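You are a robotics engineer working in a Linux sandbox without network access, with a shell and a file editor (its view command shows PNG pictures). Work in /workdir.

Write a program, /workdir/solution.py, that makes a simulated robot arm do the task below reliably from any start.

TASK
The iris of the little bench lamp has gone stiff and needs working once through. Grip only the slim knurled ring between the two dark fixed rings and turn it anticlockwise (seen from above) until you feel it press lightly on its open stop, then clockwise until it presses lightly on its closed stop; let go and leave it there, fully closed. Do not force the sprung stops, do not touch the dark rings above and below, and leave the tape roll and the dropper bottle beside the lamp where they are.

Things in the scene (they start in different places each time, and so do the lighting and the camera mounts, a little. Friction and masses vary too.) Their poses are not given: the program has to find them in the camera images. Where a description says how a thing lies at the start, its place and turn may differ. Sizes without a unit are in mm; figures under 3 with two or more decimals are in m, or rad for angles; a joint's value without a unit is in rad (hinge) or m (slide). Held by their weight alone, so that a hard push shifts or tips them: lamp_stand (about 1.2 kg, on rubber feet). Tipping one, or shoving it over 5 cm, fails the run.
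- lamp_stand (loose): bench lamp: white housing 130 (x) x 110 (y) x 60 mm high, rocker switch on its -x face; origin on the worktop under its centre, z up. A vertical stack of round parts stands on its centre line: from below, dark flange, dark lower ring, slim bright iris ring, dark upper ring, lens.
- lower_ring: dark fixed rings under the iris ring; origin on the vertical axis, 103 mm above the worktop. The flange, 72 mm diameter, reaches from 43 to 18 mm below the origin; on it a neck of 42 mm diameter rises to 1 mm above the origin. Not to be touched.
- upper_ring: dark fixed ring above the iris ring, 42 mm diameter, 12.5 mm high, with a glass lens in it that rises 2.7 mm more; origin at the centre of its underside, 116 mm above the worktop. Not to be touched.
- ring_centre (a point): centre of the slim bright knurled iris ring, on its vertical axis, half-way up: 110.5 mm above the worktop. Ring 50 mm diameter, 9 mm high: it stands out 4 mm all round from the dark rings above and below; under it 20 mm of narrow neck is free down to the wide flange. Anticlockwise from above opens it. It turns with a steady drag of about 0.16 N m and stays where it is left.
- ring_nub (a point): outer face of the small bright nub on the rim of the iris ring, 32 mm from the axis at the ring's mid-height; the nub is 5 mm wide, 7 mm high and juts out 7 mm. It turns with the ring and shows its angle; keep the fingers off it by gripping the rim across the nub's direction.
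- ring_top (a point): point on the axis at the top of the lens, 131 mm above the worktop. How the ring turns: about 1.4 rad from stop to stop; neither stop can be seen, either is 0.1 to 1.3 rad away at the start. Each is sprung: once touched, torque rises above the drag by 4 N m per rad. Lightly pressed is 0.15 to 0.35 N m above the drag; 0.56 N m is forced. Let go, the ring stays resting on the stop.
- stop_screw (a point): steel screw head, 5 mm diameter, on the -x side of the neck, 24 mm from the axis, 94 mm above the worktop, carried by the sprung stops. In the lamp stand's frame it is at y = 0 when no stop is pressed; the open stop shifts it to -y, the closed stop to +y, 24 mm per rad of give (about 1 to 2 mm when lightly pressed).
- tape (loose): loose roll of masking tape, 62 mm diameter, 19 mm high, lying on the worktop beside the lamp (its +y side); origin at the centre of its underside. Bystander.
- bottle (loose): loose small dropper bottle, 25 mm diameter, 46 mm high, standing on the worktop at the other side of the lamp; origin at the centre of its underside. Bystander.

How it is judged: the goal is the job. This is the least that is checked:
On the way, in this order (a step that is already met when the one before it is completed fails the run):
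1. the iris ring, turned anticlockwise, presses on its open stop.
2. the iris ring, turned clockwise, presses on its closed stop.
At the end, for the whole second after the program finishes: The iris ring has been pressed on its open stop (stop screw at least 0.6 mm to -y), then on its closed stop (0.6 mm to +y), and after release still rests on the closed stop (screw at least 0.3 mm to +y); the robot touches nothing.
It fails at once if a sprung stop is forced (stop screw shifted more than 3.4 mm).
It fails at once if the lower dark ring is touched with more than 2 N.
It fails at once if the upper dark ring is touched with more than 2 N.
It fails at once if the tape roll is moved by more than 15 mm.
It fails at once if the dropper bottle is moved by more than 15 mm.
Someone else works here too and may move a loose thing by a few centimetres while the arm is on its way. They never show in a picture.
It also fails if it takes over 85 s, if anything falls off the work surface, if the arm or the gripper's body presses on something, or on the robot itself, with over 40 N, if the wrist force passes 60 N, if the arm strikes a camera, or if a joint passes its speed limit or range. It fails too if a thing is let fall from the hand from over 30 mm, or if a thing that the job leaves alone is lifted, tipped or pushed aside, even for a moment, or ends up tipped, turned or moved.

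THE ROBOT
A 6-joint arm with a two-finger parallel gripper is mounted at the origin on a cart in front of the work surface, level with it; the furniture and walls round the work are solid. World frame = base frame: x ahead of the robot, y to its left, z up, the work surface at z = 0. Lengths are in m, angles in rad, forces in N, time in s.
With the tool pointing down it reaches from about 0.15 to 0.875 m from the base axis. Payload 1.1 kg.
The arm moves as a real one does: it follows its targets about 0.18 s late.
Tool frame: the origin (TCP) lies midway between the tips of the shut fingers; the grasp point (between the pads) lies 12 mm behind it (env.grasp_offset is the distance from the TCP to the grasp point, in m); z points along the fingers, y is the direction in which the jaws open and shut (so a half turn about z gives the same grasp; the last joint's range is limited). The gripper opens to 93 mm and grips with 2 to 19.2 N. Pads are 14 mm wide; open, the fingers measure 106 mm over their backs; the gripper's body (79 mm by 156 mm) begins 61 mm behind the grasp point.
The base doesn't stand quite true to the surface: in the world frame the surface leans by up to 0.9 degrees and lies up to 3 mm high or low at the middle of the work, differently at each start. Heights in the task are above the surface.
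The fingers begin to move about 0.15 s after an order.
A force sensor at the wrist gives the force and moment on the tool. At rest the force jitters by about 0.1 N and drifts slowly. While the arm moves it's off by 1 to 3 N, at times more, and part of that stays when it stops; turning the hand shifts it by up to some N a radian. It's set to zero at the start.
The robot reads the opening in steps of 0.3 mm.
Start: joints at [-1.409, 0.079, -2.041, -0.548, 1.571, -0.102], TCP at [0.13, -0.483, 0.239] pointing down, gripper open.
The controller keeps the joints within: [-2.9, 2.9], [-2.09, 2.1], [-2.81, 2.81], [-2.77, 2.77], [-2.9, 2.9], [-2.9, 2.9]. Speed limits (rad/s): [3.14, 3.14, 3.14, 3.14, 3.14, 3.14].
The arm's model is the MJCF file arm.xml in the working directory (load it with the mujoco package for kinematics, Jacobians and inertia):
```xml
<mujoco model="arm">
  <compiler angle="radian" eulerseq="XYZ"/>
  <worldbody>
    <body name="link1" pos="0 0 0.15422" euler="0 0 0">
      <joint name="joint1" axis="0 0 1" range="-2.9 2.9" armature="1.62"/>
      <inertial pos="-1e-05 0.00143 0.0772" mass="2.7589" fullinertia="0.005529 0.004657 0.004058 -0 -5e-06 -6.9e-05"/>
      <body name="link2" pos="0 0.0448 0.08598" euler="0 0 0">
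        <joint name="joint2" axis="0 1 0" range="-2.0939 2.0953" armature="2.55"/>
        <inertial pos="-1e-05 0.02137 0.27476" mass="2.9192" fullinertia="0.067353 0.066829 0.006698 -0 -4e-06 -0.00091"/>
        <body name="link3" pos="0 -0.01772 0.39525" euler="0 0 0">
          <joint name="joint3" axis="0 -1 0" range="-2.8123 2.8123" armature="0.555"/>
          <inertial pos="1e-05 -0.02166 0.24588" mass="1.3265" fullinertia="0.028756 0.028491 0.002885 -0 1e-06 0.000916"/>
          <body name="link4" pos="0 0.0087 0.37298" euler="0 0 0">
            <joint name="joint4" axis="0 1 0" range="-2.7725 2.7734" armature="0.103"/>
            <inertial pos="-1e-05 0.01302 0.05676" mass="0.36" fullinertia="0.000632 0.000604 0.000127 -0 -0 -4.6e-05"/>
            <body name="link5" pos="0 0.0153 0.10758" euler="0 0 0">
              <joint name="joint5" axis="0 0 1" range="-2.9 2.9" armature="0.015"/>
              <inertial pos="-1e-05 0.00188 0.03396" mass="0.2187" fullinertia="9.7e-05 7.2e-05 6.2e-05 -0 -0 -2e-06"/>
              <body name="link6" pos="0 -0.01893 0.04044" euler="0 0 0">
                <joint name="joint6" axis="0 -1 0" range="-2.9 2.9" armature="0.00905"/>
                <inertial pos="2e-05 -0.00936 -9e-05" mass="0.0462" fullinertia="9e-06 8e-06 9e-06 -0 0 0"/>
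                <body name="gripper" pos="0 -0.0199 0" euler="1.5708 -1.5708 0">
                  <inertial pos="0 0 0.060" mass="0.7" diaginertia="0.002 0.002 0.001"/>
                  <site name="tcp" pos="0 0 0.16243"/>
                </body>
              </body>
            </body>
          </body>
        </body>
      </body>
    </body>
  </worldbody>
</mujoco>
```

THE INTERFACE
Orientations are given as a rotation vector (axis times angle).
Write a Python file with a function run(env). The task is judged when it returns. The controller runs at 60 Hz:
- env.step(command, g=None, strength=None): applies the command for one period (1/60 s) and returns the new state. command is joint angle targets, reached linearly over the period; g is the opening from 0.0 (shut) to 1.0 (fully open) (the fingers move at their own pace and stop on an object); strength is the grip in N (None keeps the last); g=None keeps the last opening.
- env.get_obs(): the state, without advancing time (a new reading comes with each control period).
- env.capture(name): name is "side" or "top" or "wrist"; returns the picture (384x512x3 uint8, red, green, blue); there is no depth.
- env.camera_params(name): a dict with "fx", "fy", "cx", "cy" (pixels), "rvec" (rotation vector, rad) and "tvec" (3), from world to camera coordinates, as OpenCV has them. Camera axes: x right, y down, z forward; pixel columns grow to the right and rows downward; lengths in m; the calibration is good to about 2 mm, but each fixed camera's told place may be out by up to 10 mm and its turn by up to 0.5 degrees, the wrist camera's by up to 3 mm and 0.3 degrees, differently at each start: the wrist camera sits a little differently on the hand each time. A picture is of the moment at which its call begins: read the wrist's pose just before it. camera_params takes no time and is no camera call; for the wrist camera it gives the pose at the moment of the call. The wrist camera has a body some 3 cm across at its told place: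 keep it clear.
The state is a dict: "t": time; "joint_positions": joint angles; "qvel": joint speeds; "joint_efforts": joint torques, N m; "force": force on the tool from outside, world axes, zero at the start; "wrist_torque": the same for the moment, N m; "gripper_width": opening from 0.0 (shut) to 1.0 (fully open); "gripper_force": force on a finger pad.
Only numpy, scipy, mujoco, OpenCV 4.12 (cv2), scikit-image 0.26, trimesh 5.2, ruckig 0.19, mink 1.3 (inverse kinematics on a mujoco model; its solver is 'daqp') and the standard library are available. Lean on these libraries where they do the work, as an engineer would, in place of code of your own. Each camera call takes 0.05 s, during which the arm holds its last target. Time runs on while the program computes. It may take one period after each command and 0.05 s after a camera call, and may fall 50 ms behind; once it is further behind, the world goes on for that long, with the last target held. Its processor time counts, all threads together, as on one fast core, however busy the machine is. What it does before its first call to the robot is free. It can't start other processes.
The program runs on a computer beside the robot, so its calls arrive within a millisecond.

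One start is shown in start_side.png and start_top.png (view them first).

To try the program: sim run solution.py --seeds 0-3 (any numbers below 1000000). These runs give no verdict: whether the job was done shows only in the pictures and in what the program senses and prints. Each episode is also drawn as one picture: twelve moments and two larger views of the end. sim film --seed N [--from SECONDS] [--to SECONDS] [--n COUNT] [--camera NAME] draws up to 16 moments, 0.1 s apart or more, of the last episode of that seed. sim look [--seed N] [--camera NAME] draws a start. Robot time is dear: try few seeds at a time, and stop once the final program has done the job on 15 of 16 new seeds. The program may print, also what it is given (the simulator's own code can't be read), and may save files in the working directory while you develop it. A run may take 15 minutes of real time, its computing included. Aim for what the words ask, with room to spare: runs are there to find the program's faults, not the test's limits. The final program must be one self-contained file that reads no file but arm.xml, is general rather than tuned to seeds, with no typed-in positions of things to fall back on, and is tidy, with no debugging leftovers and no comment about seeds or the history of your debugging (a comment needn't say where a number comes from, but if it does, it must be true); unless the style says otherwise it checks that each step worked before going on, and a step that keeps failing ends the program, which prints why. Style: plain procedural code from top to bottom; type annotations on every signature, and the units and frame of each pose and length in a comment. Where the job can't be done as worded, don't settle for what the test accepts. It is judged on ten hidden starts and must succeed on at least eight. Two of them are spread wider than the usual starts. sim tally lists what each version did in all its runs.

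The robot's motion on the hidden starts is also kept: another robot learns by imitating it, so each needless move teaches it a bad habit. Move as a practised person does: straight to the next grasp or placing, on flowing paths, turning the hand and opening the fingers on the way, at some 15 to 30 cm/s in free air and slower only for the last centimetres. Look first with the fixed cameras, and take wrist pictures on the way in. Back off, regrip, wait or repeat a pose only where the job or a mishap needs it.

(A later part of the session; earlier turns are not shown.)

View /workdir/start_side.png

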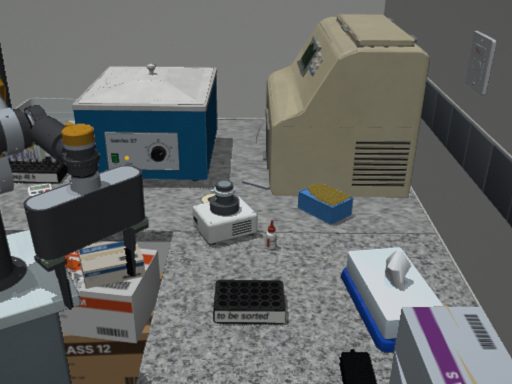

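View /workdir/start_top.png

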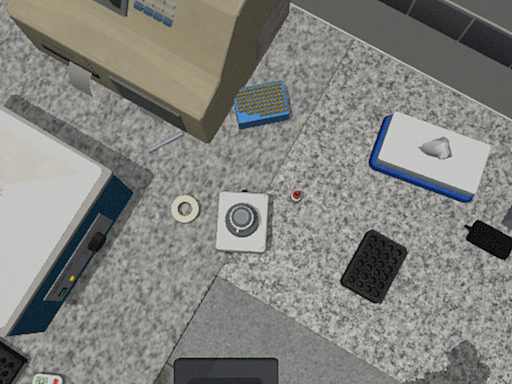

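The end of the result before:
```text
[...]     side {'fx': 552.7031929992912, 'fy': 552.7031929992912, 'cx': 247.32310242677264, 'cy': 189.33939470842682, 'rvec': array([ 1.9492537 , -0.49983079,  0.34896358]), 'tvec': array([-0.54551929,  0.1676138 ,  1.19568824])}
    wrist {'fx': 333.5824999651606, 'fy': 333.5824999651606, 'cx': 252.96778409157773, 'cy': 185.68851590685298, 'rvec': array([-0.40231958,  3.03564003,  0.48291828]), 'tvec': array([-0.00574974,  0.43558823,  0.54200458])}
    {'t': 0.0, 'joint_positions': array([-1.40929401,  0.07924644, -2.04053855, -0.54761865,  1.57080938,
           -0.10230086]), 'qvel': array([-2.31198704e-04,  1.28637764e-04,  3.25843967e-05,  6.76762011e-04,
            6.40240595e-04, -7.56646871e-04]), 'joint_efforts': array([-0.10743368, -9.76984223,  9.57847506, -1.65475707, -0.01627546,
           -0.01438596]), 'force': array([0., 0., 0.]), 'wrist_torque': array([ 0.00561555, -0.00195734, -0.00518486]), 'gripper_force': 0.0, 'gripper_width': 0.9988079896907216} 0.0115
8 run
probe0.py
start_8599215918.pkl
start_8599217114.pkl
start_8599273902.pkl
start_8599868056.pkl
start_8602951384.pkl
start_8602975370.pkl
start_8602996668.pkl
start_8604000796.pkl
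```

```bash
cd /workdir; cat > dev/a.py <<'E'
import pickle,glob,cv2,numpy as np,mujoco
from scipy.spatial.transform import Rotation as R
np.set_printoptions(precision=4,suppress=True)
m=mujoco.MjModel.from_xml_path('arm.xml');D=mujoco.MjData(m)
T=[];S=[]
for f in sorted(glob.glob('dev/start_*.pkl')):
    d=pickle.load(open(f,'rb'))
    D.qpos[:]=d['obs']['joint_positions'];mujoco.mj_kinematics(m,D)
    p=D.site_xpos[0];Rt=D.site_xmat[0].reshape(3,3)
    for n in ['top','side','wrist']:
        c=d[n][0];Rc=R.from_rotvec(c['rvec']).as_matrix();pc=-Rc.T@c['tvec']
        print(n,pc,end=' ')
    print(Rt.T@(pc-p))
    T.append(cv2.resize(d['top'][1][150:280,180:310],None,fx=3,fy=3,interpolation=cv2.INTER_CUBIC))
    S.append(cv2.resize(d['side'][1][140:270,170:300],None,fx=3,fy=3,interpolation=cv2.INTER_CUBIC))
print(p,Rt,Rt.T@Rc.T)
cv2.imwrite('dev/o.png',np.vstack([np.hstack(T[:4]),np.hstack(T[4:]),np.hstack(S[:4])])[...,::-1])
E
python dev/a.py
```

View /workdir/dev/o.png

```text
top [ 0.3332 -0.1168  1.4212] side [-0.0121 -1.131   0.6811] wrist [ 0.1463 -0.5637  0.3801] [ 0.0823  0.0058 -0.1421]
top [ 0.3307 -0.1083  1.4107] side [-0.0448 -1.1275  0.6754] wrist [ 0.1463 -0.5637  0.3801] [ 0.0823  0.0058 -0.1421]
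top [ 0.3645 -0.0914  1.3918] side [-0.0077 -1.1207  0.7062] wrist [ 0.1462 -0.5634  0.3794] [ 0.0823  0.0058 -0.142 ]
top [ 0.3527 -0.0951  1.3997] side [-0.034  -1.1315  0.6687] wrist [ 0.1462 -0.5634  0.3794] [ 0.0823  0.0058 -0.142 ]
top [ 0.3471 -0.1169  1.4239] side [-0.0254 -1.129   0.708 ] wrist [ 0.1462 -0.5634  0.3794] [ 0.0823  0.0058 -0.142 ]
top [ 0.3624 -0.0913  1.3889] side [-0.0214 -1.1195  0.7098] wrist [ 0.1462 -0.5636  0.3804] [ 0.0822  0.0058 -0.1422]
top [ 0.3263 -0.1137  1.4144] side [-0.0075 -1.1406  0.6722] wrist [ 0.1462 -0.5636  0.3804] [ 0.0822  0.0058 -0.1422]
top [ 0.3378 -0.1026  1.3868] side [-0.038  -1.1507  0.6555] wrist [ 0.1463 -0.5637  0.3801] [ 0.0823  0.0058 -0.1421]
[ 0.1304 -0.4825  0.2381] [[ 0.2608 -0.9654 -0.0002]
 [-0.9654 -0.2608  0.0014]
 [-0.0014 -0.0002 -1.    ]] [[-0.0002 -0.951  -0.3091]
 [ 1.     -0.0003  0.0003]
 [-0.0004 -0.3091  0.951 ]]
```

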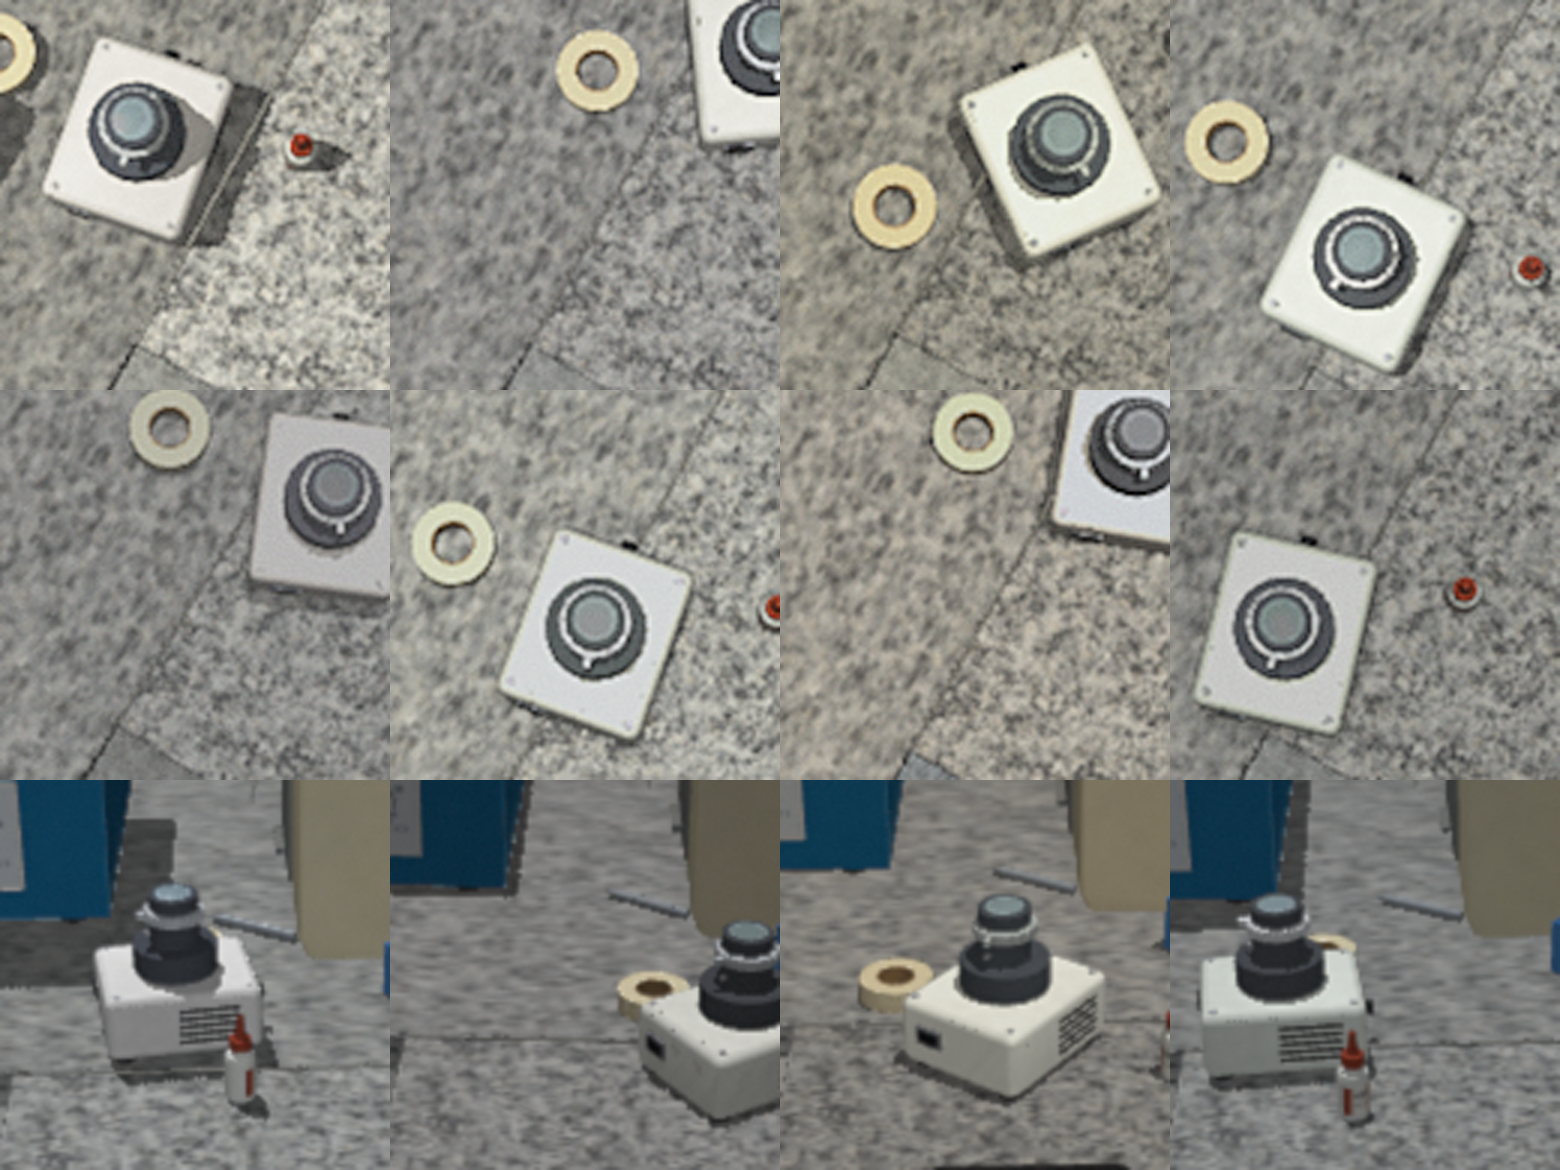

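```bash
cd /workdir; cat > dev/base.py <<'E'
import numpy as np, cv2, mujoco, pickle, time
from scipy.spatial.transform import Rotation as R
M=mujoco.MjModel.from_xml_path('arm.xml');D=mujoco.MjData(M)
def fk(q):
    D.qpos[:]=q;mujoco.mj_kinematics(M,D);return D.site_xpos[0].copy(),D.site_xmat[0].reshape(3,3).copy()
def down(y):
    c,s=np.cos(y),np.sin(y);return np.array([[c,s,0],[s,-c,0],[0,0,-1.]])
def ik(x,q):
    q=q.copy();J=np.zeros((6,6))
    for i in range(10):
        p,r=fk(q);e=np.r_[x[:3]-p,cv2.Rodrigues(down(x[3])@r.T)[0].ravel()]
        if np.abs(e).max()<1e-6:break
        mujoco.mj_comPos(M,D);mujoco.mj_jacSite(M,D,J[:3],J[3:],0);q+=np.linalg.solve(J,e)
    return q
def proj(c,P):
    X=P@cv2.Rodrigues(np.array(c['rvec']))[0].T+c['tvec']
    return X[...,:2]/X[...,2:]*[c['fx'],c['fy']]+[c['cx'],c['cy']]
def back(c,uv,z):
    r=cv2.Rodrigues(np.array(c['rvec']))[0];o=-r.T@c['tvec'];d=r.T@[(uv[0]-c['cx'])/c['fx'],(uv[1]-c['cy'])/c['fy'],1]
    return o+d*(z-o[2])/d[2]
def coarse(c,im):
    g=np.log(im.mean(2).astype(np.float32)+10);g=cv2.GaussianBlur(g,(0,0),0.8)
    r=cv2.Rodrigues(np.array(c['rvec']))[0];o=-r.T@c['tvec'];s=c['fx']/(o[2]-.07)
    P=np.pad(g,40,mode='edge');H,W=g.shape
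    def sh(rad,a):
        dx,dy=int(round(rad*s*np.cos(a))),int(round(rad*s*np.sin(a)));return P[40+dy:40+dy+H,40+dx:40+dx+W]
    d=np.array([sh(.046,a)-sh(.031,a) for a in np.arange(16)*np.pi/8])
    sc=d.mean(0)-d.std(0)
    v,u=np.unravel_index(sc.argmax(),sc.shape);b=sc[v,u];cv2.circle(sc,(int(u),int(v)),15,0,-1)
    return back(c,(u,v),.075),b,sc.max()
E
cat > dev/b.py <<'E'
exec(open('dev/base.py').read())
import glob
for f in sorted(glob.glob('dev/start_*.pkl')):
    d=pickle.load(open(f,'rb'));t=time.time();print(coarse(*d['top']),time.time()-t)
E
python dev/b.py
cat dev/base.py - > dev/probe1.py <<'E'
def run(env):
    d={'log':[],'w':[]}
    d['top']=(env.camera_params('top'),env.capture('top'))
    L,_,_=coarse(*d['top']);print(L)
    q=env.get_obs()['joint_positions'];p,r=fk(q);x=np.r_[p,np.arctan2(r[1,0],r[0,0])]
    def snap():
        d['w'].append((env.get_obs(),env.camera_params('wrist'),env.capture('wrist')))
    snap()
    for t,T in [((0,-.15,.24,-.4),1.8),((0,-.04,.22,-.1),.8),((0,0,.19,0),.6),((0,0,.15,0),.5),((0,0,.15,1.3),1),((0,0,.15,-1.3),1.6),((0,0,.2,-1.3),.5)]:
        x1=np.array(t)+[L[0],L[1],0,0];n=int(T*60)
        for i in range(n+25):
            s=min(1,(i+1)/n);s=s**3*(10-15*s+6*s*s);q=ik(x+s*(x1-x),q);d['log'].append((q,env.step(q)))
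        x=x1;snap()
    pickle.dump(d,open('dev/h_%d_%d.pkl'%(L[0]*1000,L[1]*1000),'wb'))
E
```

```text
(array([ 0.57549203, -0.02467076,  0.075     ]), np.float32(0.66200995), np.float32(0.2907585)) 0.03321719169616699
(array([ 0.62911017, -0.21058628,  0.075     ]), np.float32(0.6659609), np.float32(0.2936163)) 0.0160214900970459
(array([ 0.54032009, -0.13186271,  0.075     ]), np.float32(0.75015765), np.float32(0.2865023)) 0.0150604248046875
(array([ 0.49901762, -0.05663643,  0.075     ]), np.float32(0.70917165), np.float32(0.18849596)) 0.014505386352539062
(array([ 0.58526222, -0.18389785,  0.075     ]), np.float32(0.5388588), np.float32(0.22710732)) 0.014657974243164062
(array([ 0.51208003, -0.0846955 ,  0.075     ]), np.float32(0.7532786), np.float32(0.3302157)) 0.014575481414794922
(array([ 0.62982868, -0.19705615,  0.075     ]), np.float32(0.6805328), np.float32(0.32004958)) 0.014754772186279297
(array([ 0.48899175, -0.03621737,  0.075     ]), np.float32(0.78022027), np.float32(0.2765819)) 0.014841794967651367
```

```bash
cd /workdir; sim run dev/probe1.py --seeds 0-3; cat > dev/c.py <<'E'
exec(open('dev/base.py').read())
import glob
rows=[]
for f in sorted(glob.glob('dev/h_*.pkl')):
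    d=pickle.load(open(f,'rb'));rows.append(np.hstack([d['w'][i][2] for i in (1,2,4,5)]))
cv2.imwrite('dev/o.png',np.vstack(rows)[...,::-1])
cv2.imwrite('dev/o2.png',cv2.resize(d['w'][4][2],None,fx=3,fy=3,interpolation=cv2.INTER_CUBIC)[...,::-1])
E
python dev/c.py
```

View /workdir/dev/o.png

View /workdir/dev/o2.png

```text
seed 0: ran (11.47 s)
  peaks (forces smoothed over 0.04 s; joint_speed as a share of its limit): {'wrist_N': 0.8, 'joint_speed': 0.94}
  printed:
    [ 0.49901762 -0.05663643  0.075     ]
seed 1: ran (11.47 s)
  peaks (forces smoothed over 0.04 s; joint_speed as a share of its limit): {'wrist_N': 0.82, 'joint_speed': 0.94}
  printed:
    [ 0.54032009 -0.13186271  0.075     ]
seed 2: ran (11.47 s)
  peaks (forces smoothed over 0.04 s; joint_speed as a share of its limit): {'wrist_N': 0.83, 'joint_speed': 0.94}
  printed:
    [ 0.57549203 -0.02467076  0.075     ]
seed 3: ran (11.47 s)
  peaks (forces smoothed over 0.04 s; joint_speed as a share of its limit): {'wrist_N': 0.89, 'joint_speed': 0.94}
  printed:
    [ 0.62911017 -0.21058628  0.075     ]
seed 0 drawn, picture: /workdir/pics/film_12_0.png
seed 1 drawn, picture: /workdir/pics/film_12_1.png
seed 2 drawn, picture: /workdir/pics/film_12_2.png
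seed 3 drawn, picture: /workdir/pics/film_12_3.png
4 run
```

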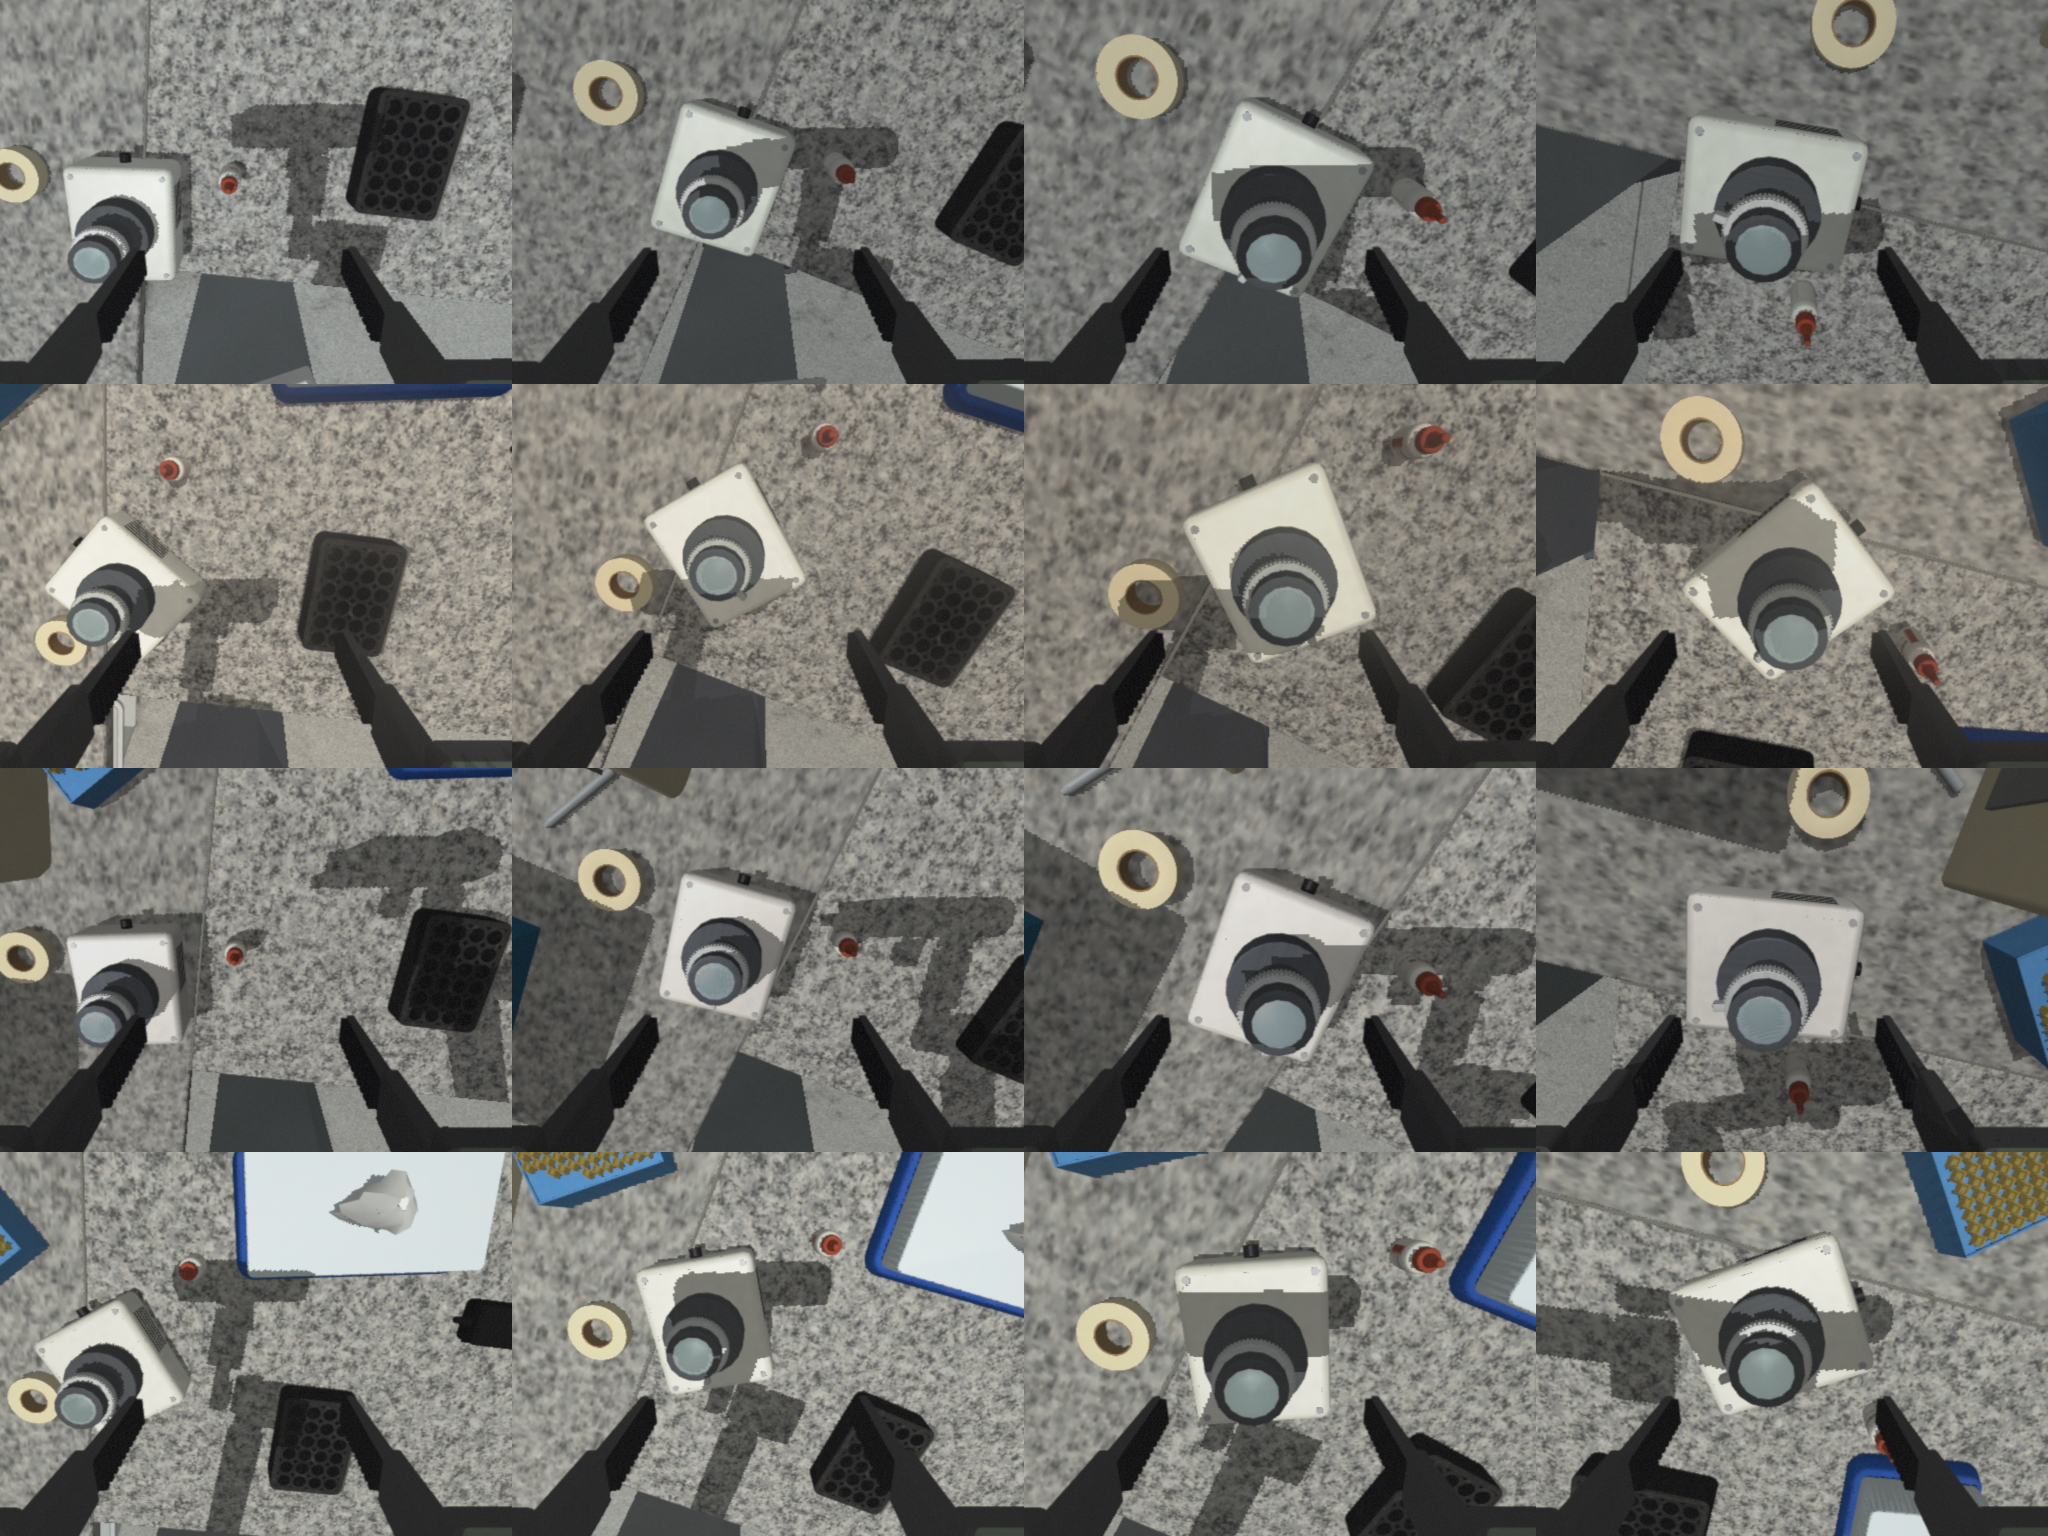

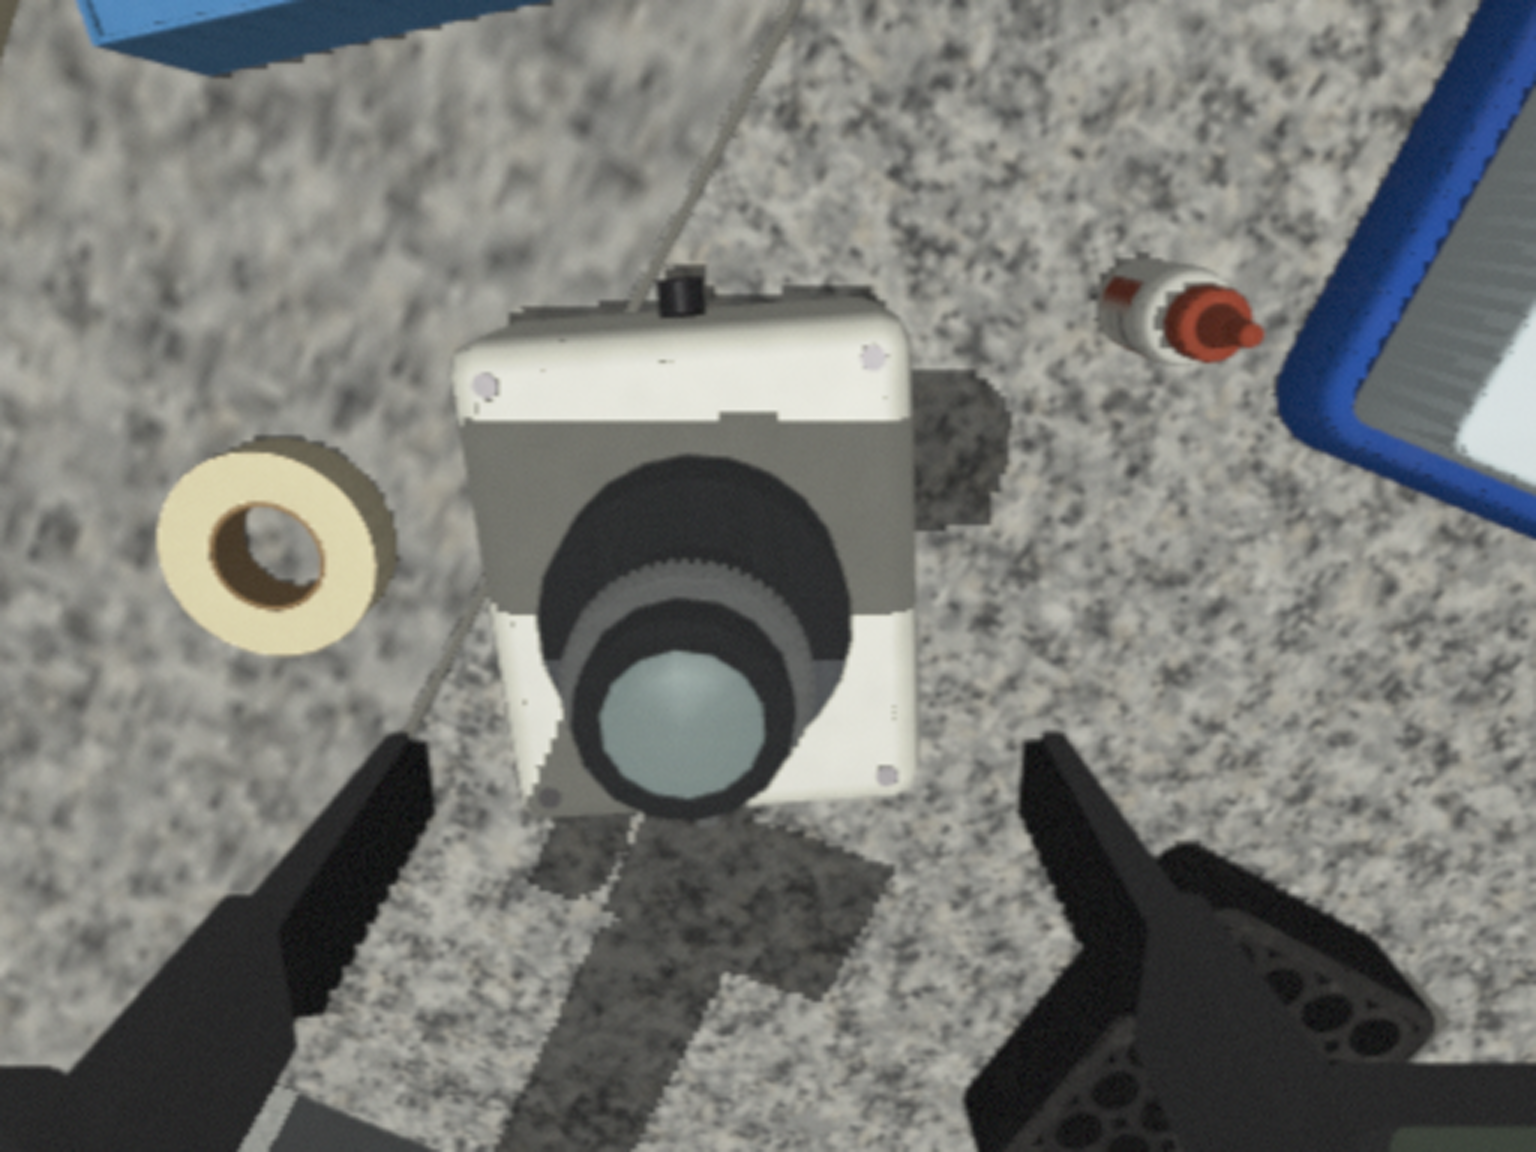

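```bash
cd /workdir; cat > dev/ba.py <<'E'
exec(open('dev/base.py').read())
import glob
from scipy.optimize import least_squares
from scipy.ndimage import map_coordinates
np.set_printoptions(precision=2,suppress=True,linewidth=150)
def samp(g,uv): return map_coordinates(g,[uv[...,1],uv[...,0]],order=1,mode='nearest')
def org(c): return -R.from_rotvec(c['rvec']).as_matrix().T@c['tvec']
def model(c,L):
    o=org(c)-L;a0=np.arctan2(o[1],o[0]);out=[]
    for k,(r,z,a,sg) in enumerate([(.0155,.1285,np.linspace(-3.1,3.1,40),-1),(.036,.06,np.linspace(-1.2,1.2,24),1),(.021,.116,np.linspace(-1.1,1.1,14),1)]):
        for t in a+a0: out.append([k,r,z,t,sg])
    return np.array(out)
def pts(m,L,dr=0): return L[...,None,:]+np.c_[(m[:,1]+dr)*np.cos(m[:,3]),(m[:,1]+dr)*np.sin(m[:,3]),m[:,2]]
data=[]
for f in sorted(glob.glob('dev/h_*.pkl')):
    d=pickle.load(open(f,'rb'));L0=coarse(*d['top'])[0]*[1,1,0];V=[]
    for o,c,im in d['w'][1:]:
        g=im.mean(2);lg=np.log(g+10);m=model(c,L0)
        G=L0+np.array([[x,y,0] for x in np.arange(-.05,.05,.0015) for y in np.arange(-.05,.05,.0015)])
        sc=np.clip((samp(lg,proj(c,pts(m,G,.0025)))-samp(lg,proj(c,pts(m,G,-.0025))))*m[:,4],-.4,.4).mean(1)
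        L=G[sc.argmax()]
        for it in range(2):
            m=model(c,L);u=proj(c,pts(m,L));m2=m.copy();m2[:,3]+=.01;t=proj(c,pts(m2,L))-u;n=np.c_[-t[:,1],t[:,0]];n/=np.linalg.norm(n,axis=1)[:,None]
            n*=np.sign(((proj(c,pts(m,L,.001))-u)*n).sum(1))[:,None]
            s=np.arange(-4,4.01,.1);U=u[:,None]+s[:,None]*n[:,None];gb=cv2.GaussianBlur(g,(0,0),.7)
            e=(samp(gb,U+.7*n[:,None])-samp(gb,U-.7*n[:,None]))*m[:,4:5];E=u+s[e.argmax(1)][:,None]*n
            r=least_squares(lambda L:((proj(c,pts(m,L))-E)*n).sum(1),L,loss='cauchy',f_scale=.5,x_scale=.001);L=r.x
        print(L0*1e3,L*1e3,round(sc.max(),2),np.median(abs(r.fun)).round(2))
        p,Rt=fk(o['joint_positions']);V.append((c,p,Rt,m,E,n))
    data.append((L,V,d))
def res(x,gl,V):
    out=[]
    for c,p,Rt,m,E,n in V[1:]:
        m=m.copy();m[m[:,0]==0,1]+=gl[0]*1e-3;m[m[:,0]==1,1]+=gl[3]*1e-3;m[m[:,0]==2,1]+=gl[4]*1e-3
        P=R.from_rotvec([x[9]*.01745,x[10]*.01745,0]).apply(pts(m,np.zeros(3)))+x[:3]*1e-3-Rt@x[3:6]*1e-3
        X=R.from_rotvec(x[6:9]*.01745).apply(R.from_rotvec(c['rvec']).apply(P)+c['tvec']);u=X[:,:2]/X[:,2:]
        u=u*(1+gl[1]*.01*(u**2).sum(1))[:,None]*c['fx']*(1+gl[2]*.01)+[c['cx'],c['cy']]
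        out.append(((u-E)*n).sum(1))
    return np.concatenate(out+[x[3:6]/2*.5,x[6:9]/.17*.5,x[9:11]/.5*.5])
x0=np.concatenate([np.zeros(5)]+[np.r_[L*1e3,np.zeros(8)] for L,V,d in data])
r=least_squares(lambda x:np.concatenate([res(x[5+11*i:16+11*i],x[:5],V) for i,(L,V,d) in enumerate(data)]),x0,loss='soft_l1',f_scale=.4)
print(r.x[:5],np.median(abs(r.fun)));X=r.x[5:].reshape(-1,11);print(X);np.save('dev/X.npy',X)
rows=[]
for x,(L,V,d) in zip(X,data):
    im=np.median([w[2] for w in d['w']],0);im=(255*(im/255)**.55).astype(np.uint8)
    rows.append(np.vstack([cv2.resize(im[235:345,a:a+80],None,fx=6,fy=6,interpolation=cv2.INTER_CUBIC) for a in (75,325)]))
    print([ (w[0]['force'].round(2),w[0]['wrist_torque'][2].round(3)) for w in d['w'][3:]])
    print([ (fk(w[0]['joint_positions'])[1].T@(org(w[1])-fk(w[0]['joint_positions'])[0])*1e3) for w in d['w']])
cv2.imwrite('dev/o.png',np.hstack(rows)[...,::-1])
E
python dev/ba.py
```

View /workdir/dev/o.png

```text
[499.02 -56.64   0.  ] [486.82 -57.03   1.14] 0.39 0.31
[499.02 -56.64   0.  ] [485.23 -58.63  -2.3 ] 0.4 0.17
[499.02 -56.64   0.  ] [485.38 -60.19  -1.33] 0.4 0.26
[499.02 -56.64   0.  ] [485.24 -60.45  -0.71] 0.4 0.26
[499.02 -56.64   0.  ] [488.78 -61.99   0.62] 0.4 0.41
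[499.02 -56.64   0.  ] [486.36 -56.52  -1.26] 0.4 0.26
[499.02 -56.64   0.  ] [486.44 -56.23  -2.92] 0.4 0.2
[ 540.32 -131.86    0.  ] [ 544.26 -137.43   -6.28] 0.4 0.17
[ 540.32 -131.86    0.  ] [ 542.93 -141.1    -6.84] 0.4 0.13
[ 540.32 -131.86    0.  ] [ 542.71 -142.69   -5.79] 0.4 0.17
[ 540.32 -131.86    0.  ] [ 542.84 -142.84   -4.42] 0.4 0.2
[ 540.32 -131.86    0.  ] [ 543.15 -146.52   -3.63] 0.4 0.2
[ 540.32 -131.86    0.  ] [ 546.67 -141.73   -4.02] 0.4 0.24
[ 540.32 -131.86    0.  ] [ 546.71 -141.56   -5.34] 0.4 0.21
[575.49 -24.67   0.  ] [561.67 -26.19  -6.59] 0.39 0.15
[575.49 -24.67   0.  ] [560.93 -29.96  -6.12] 0.4 0.17
[575.49 -24.67   0.  ] [560.96 -31.27  -4.91] 0.4 0.28
[575.49 -24.67   0.  ] [560.89 -31.29  -4.3 ] 0.4 0.3
[575.49 -24.67   0.  ] [564.34 -33.1   -3.  ] 0.4 0.5
[575.49 -24.67   0.  ] [562.38 -27.13  -5.19] 0.4 0.21
[575.49 -24.67   0.  ] [562.22 -27.05  -6.43] 0.4 0.15
[ 629.11 -210.59    0.  ] [ 625.04 -199.4    -4.11] 0.4 0.24
[ 629.11 -210.59    0.  ] [ 623.47 -200.43   -6.62] 0.4 0.21
[ 629.11 -210.59    0.  ] [ 623.76 -201.72   -5.03] 0.4 0.29
[ 629.11 -210.59    0.  ] [ 623.39 -201.87   -5.13] 0.4 0.35
[ 629.11 -210.59    0.  ] [ 624.44 -202.16   -4.52] 0.4 0.51
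[ 629.11 -210.59    0.  ] [ 623.73 -200.37   -5.82] 0.4 0.26
[ 629.11 -210.59    0.  ] [ 623.84 -200.14   -7.18] 0.4 0.22
[-0.48 -1.96  0.77 -0.6  -0.6 ] 0.17414763391555055
[[ 488.47  -57.58    2.37    0.64   -2.25   -0.1    -0.18   -0.31    0.15    0.83    0.04]
 [ 544.01 -143.95   -0.91    0.29    0.97   -0.08   -0.17   -0.19    0.15    0.19    0.7 ]
 [ 564.5   -29.18   -1.92    1.4    -1.42   -0.06   -0.16   -0.09    0.5     0.61   -0.  ]
 [ 626.23 -200.33   -2.53   -1.26   -1.07    0.03   -0.2    -0.17    0.17    0.65   -0.84]]
[(array([-1.05, -0.39, -0.06]), np.float64(0.004)), (array([-1.2 , -0.35,  0.18]), np.float64(0.015)), (array([-0.81, -1.45, -0.12]), np.float64(0.016)), (array([-0.23, -0.11,  0.02]), np.float64(-0.009)), (array([ 0.15,  0.05, -0.02]), np.float64(-0.004))]
[array([  82.27,    5.8 , -142.05]), array([  82.27,    5.8 , -142.05]), array([  82.27,    5.8 , -142.05]), array([  82.27,    5.8 , -142.05]), array([  82.27,    5.8 , -142.05]), array([  82.27,    5.8 , -142.05]), array([  82.27,    5.8 , -142.05]), array([  82.27,    5.8 , -142.05])]
[(array([0.25, 0.44, 0.05]), np.float64(0.005)), (array([0.13, 0.86, 0.21]), np.float64(0.012)), (array([-0.14,  1.23,  0.36]), np.float64(0.005)), (array([0.21, 0.1 , 0.23]), np.float64(0.002)), (array([ 0.09, -0.02, -0.2 ]), np.float64(-0.001))]
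[array([  82.27,    5.8 , -142.05]), array([  82.27,    5.8 , -142.05]), array([  82.27,    5.8 , -142.05]), array([  82.27,    5.8 , -142.05]), array([  82.27,    5.8 , -142.05]), array([  82.27,    5.8 , -142.05]), array([  82.27,    5.8 , -142.05]), array([  82.27,    5.8 , -142.05])]
[(array([0.33, 0.12, 0.24]), np.float64(0.0)), (array([-0.3 ,  0.14,  0.31]), np.float64(-0.003)), (array([-0.51,  0.31,  0.26]), np.float64(-0.002)), (array([ 0.31, -0.32, -0.02]), np.float64(0.0)), (array([ 0.2 , -0.35, -0.45]), np.float64(0.011))]
[array([  82.27,    5.79, -142.05]), array([  82.27,    5.79, -142.04]), array([  82.27,    5.79, -142.05]), array([  82.27,    5.79, -142.05]), array([  82.27,    5.79, -142.04]), array([  82.27,    5.79, -142.04]), array([  82.27,    5.79, -142.05]), array([  82.27,    5.79, -142.05])]
[(array([-0.45, -0.06, -0.02]), np.float64(-0.004)), (array([-0.08, -0.16, -0.39]), np.float64(0.003)), (array([-0.49, -0.42, -0.26]), np.float64(0.008)), (array([-0.08, -0.17, -0.28]), np.float64(-0.005)), (array([-0.21, -0.04, -0.49]), np.float64(-0.001))]
[array([  82.27,    5.8 , -142.05]), array([  82.27,    5.8 , -142.05]), array([  82.27,    5.8 , -142.05]), array([  82.27,    5.8 , -142.05]), array([  82.27,    5.8 , -142.05]), array([  82.27,    5.8 , -142.05]), array([  82.27,    5.8 , -142.05]), array([  82.27,    5.8 , -142.05])]
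```

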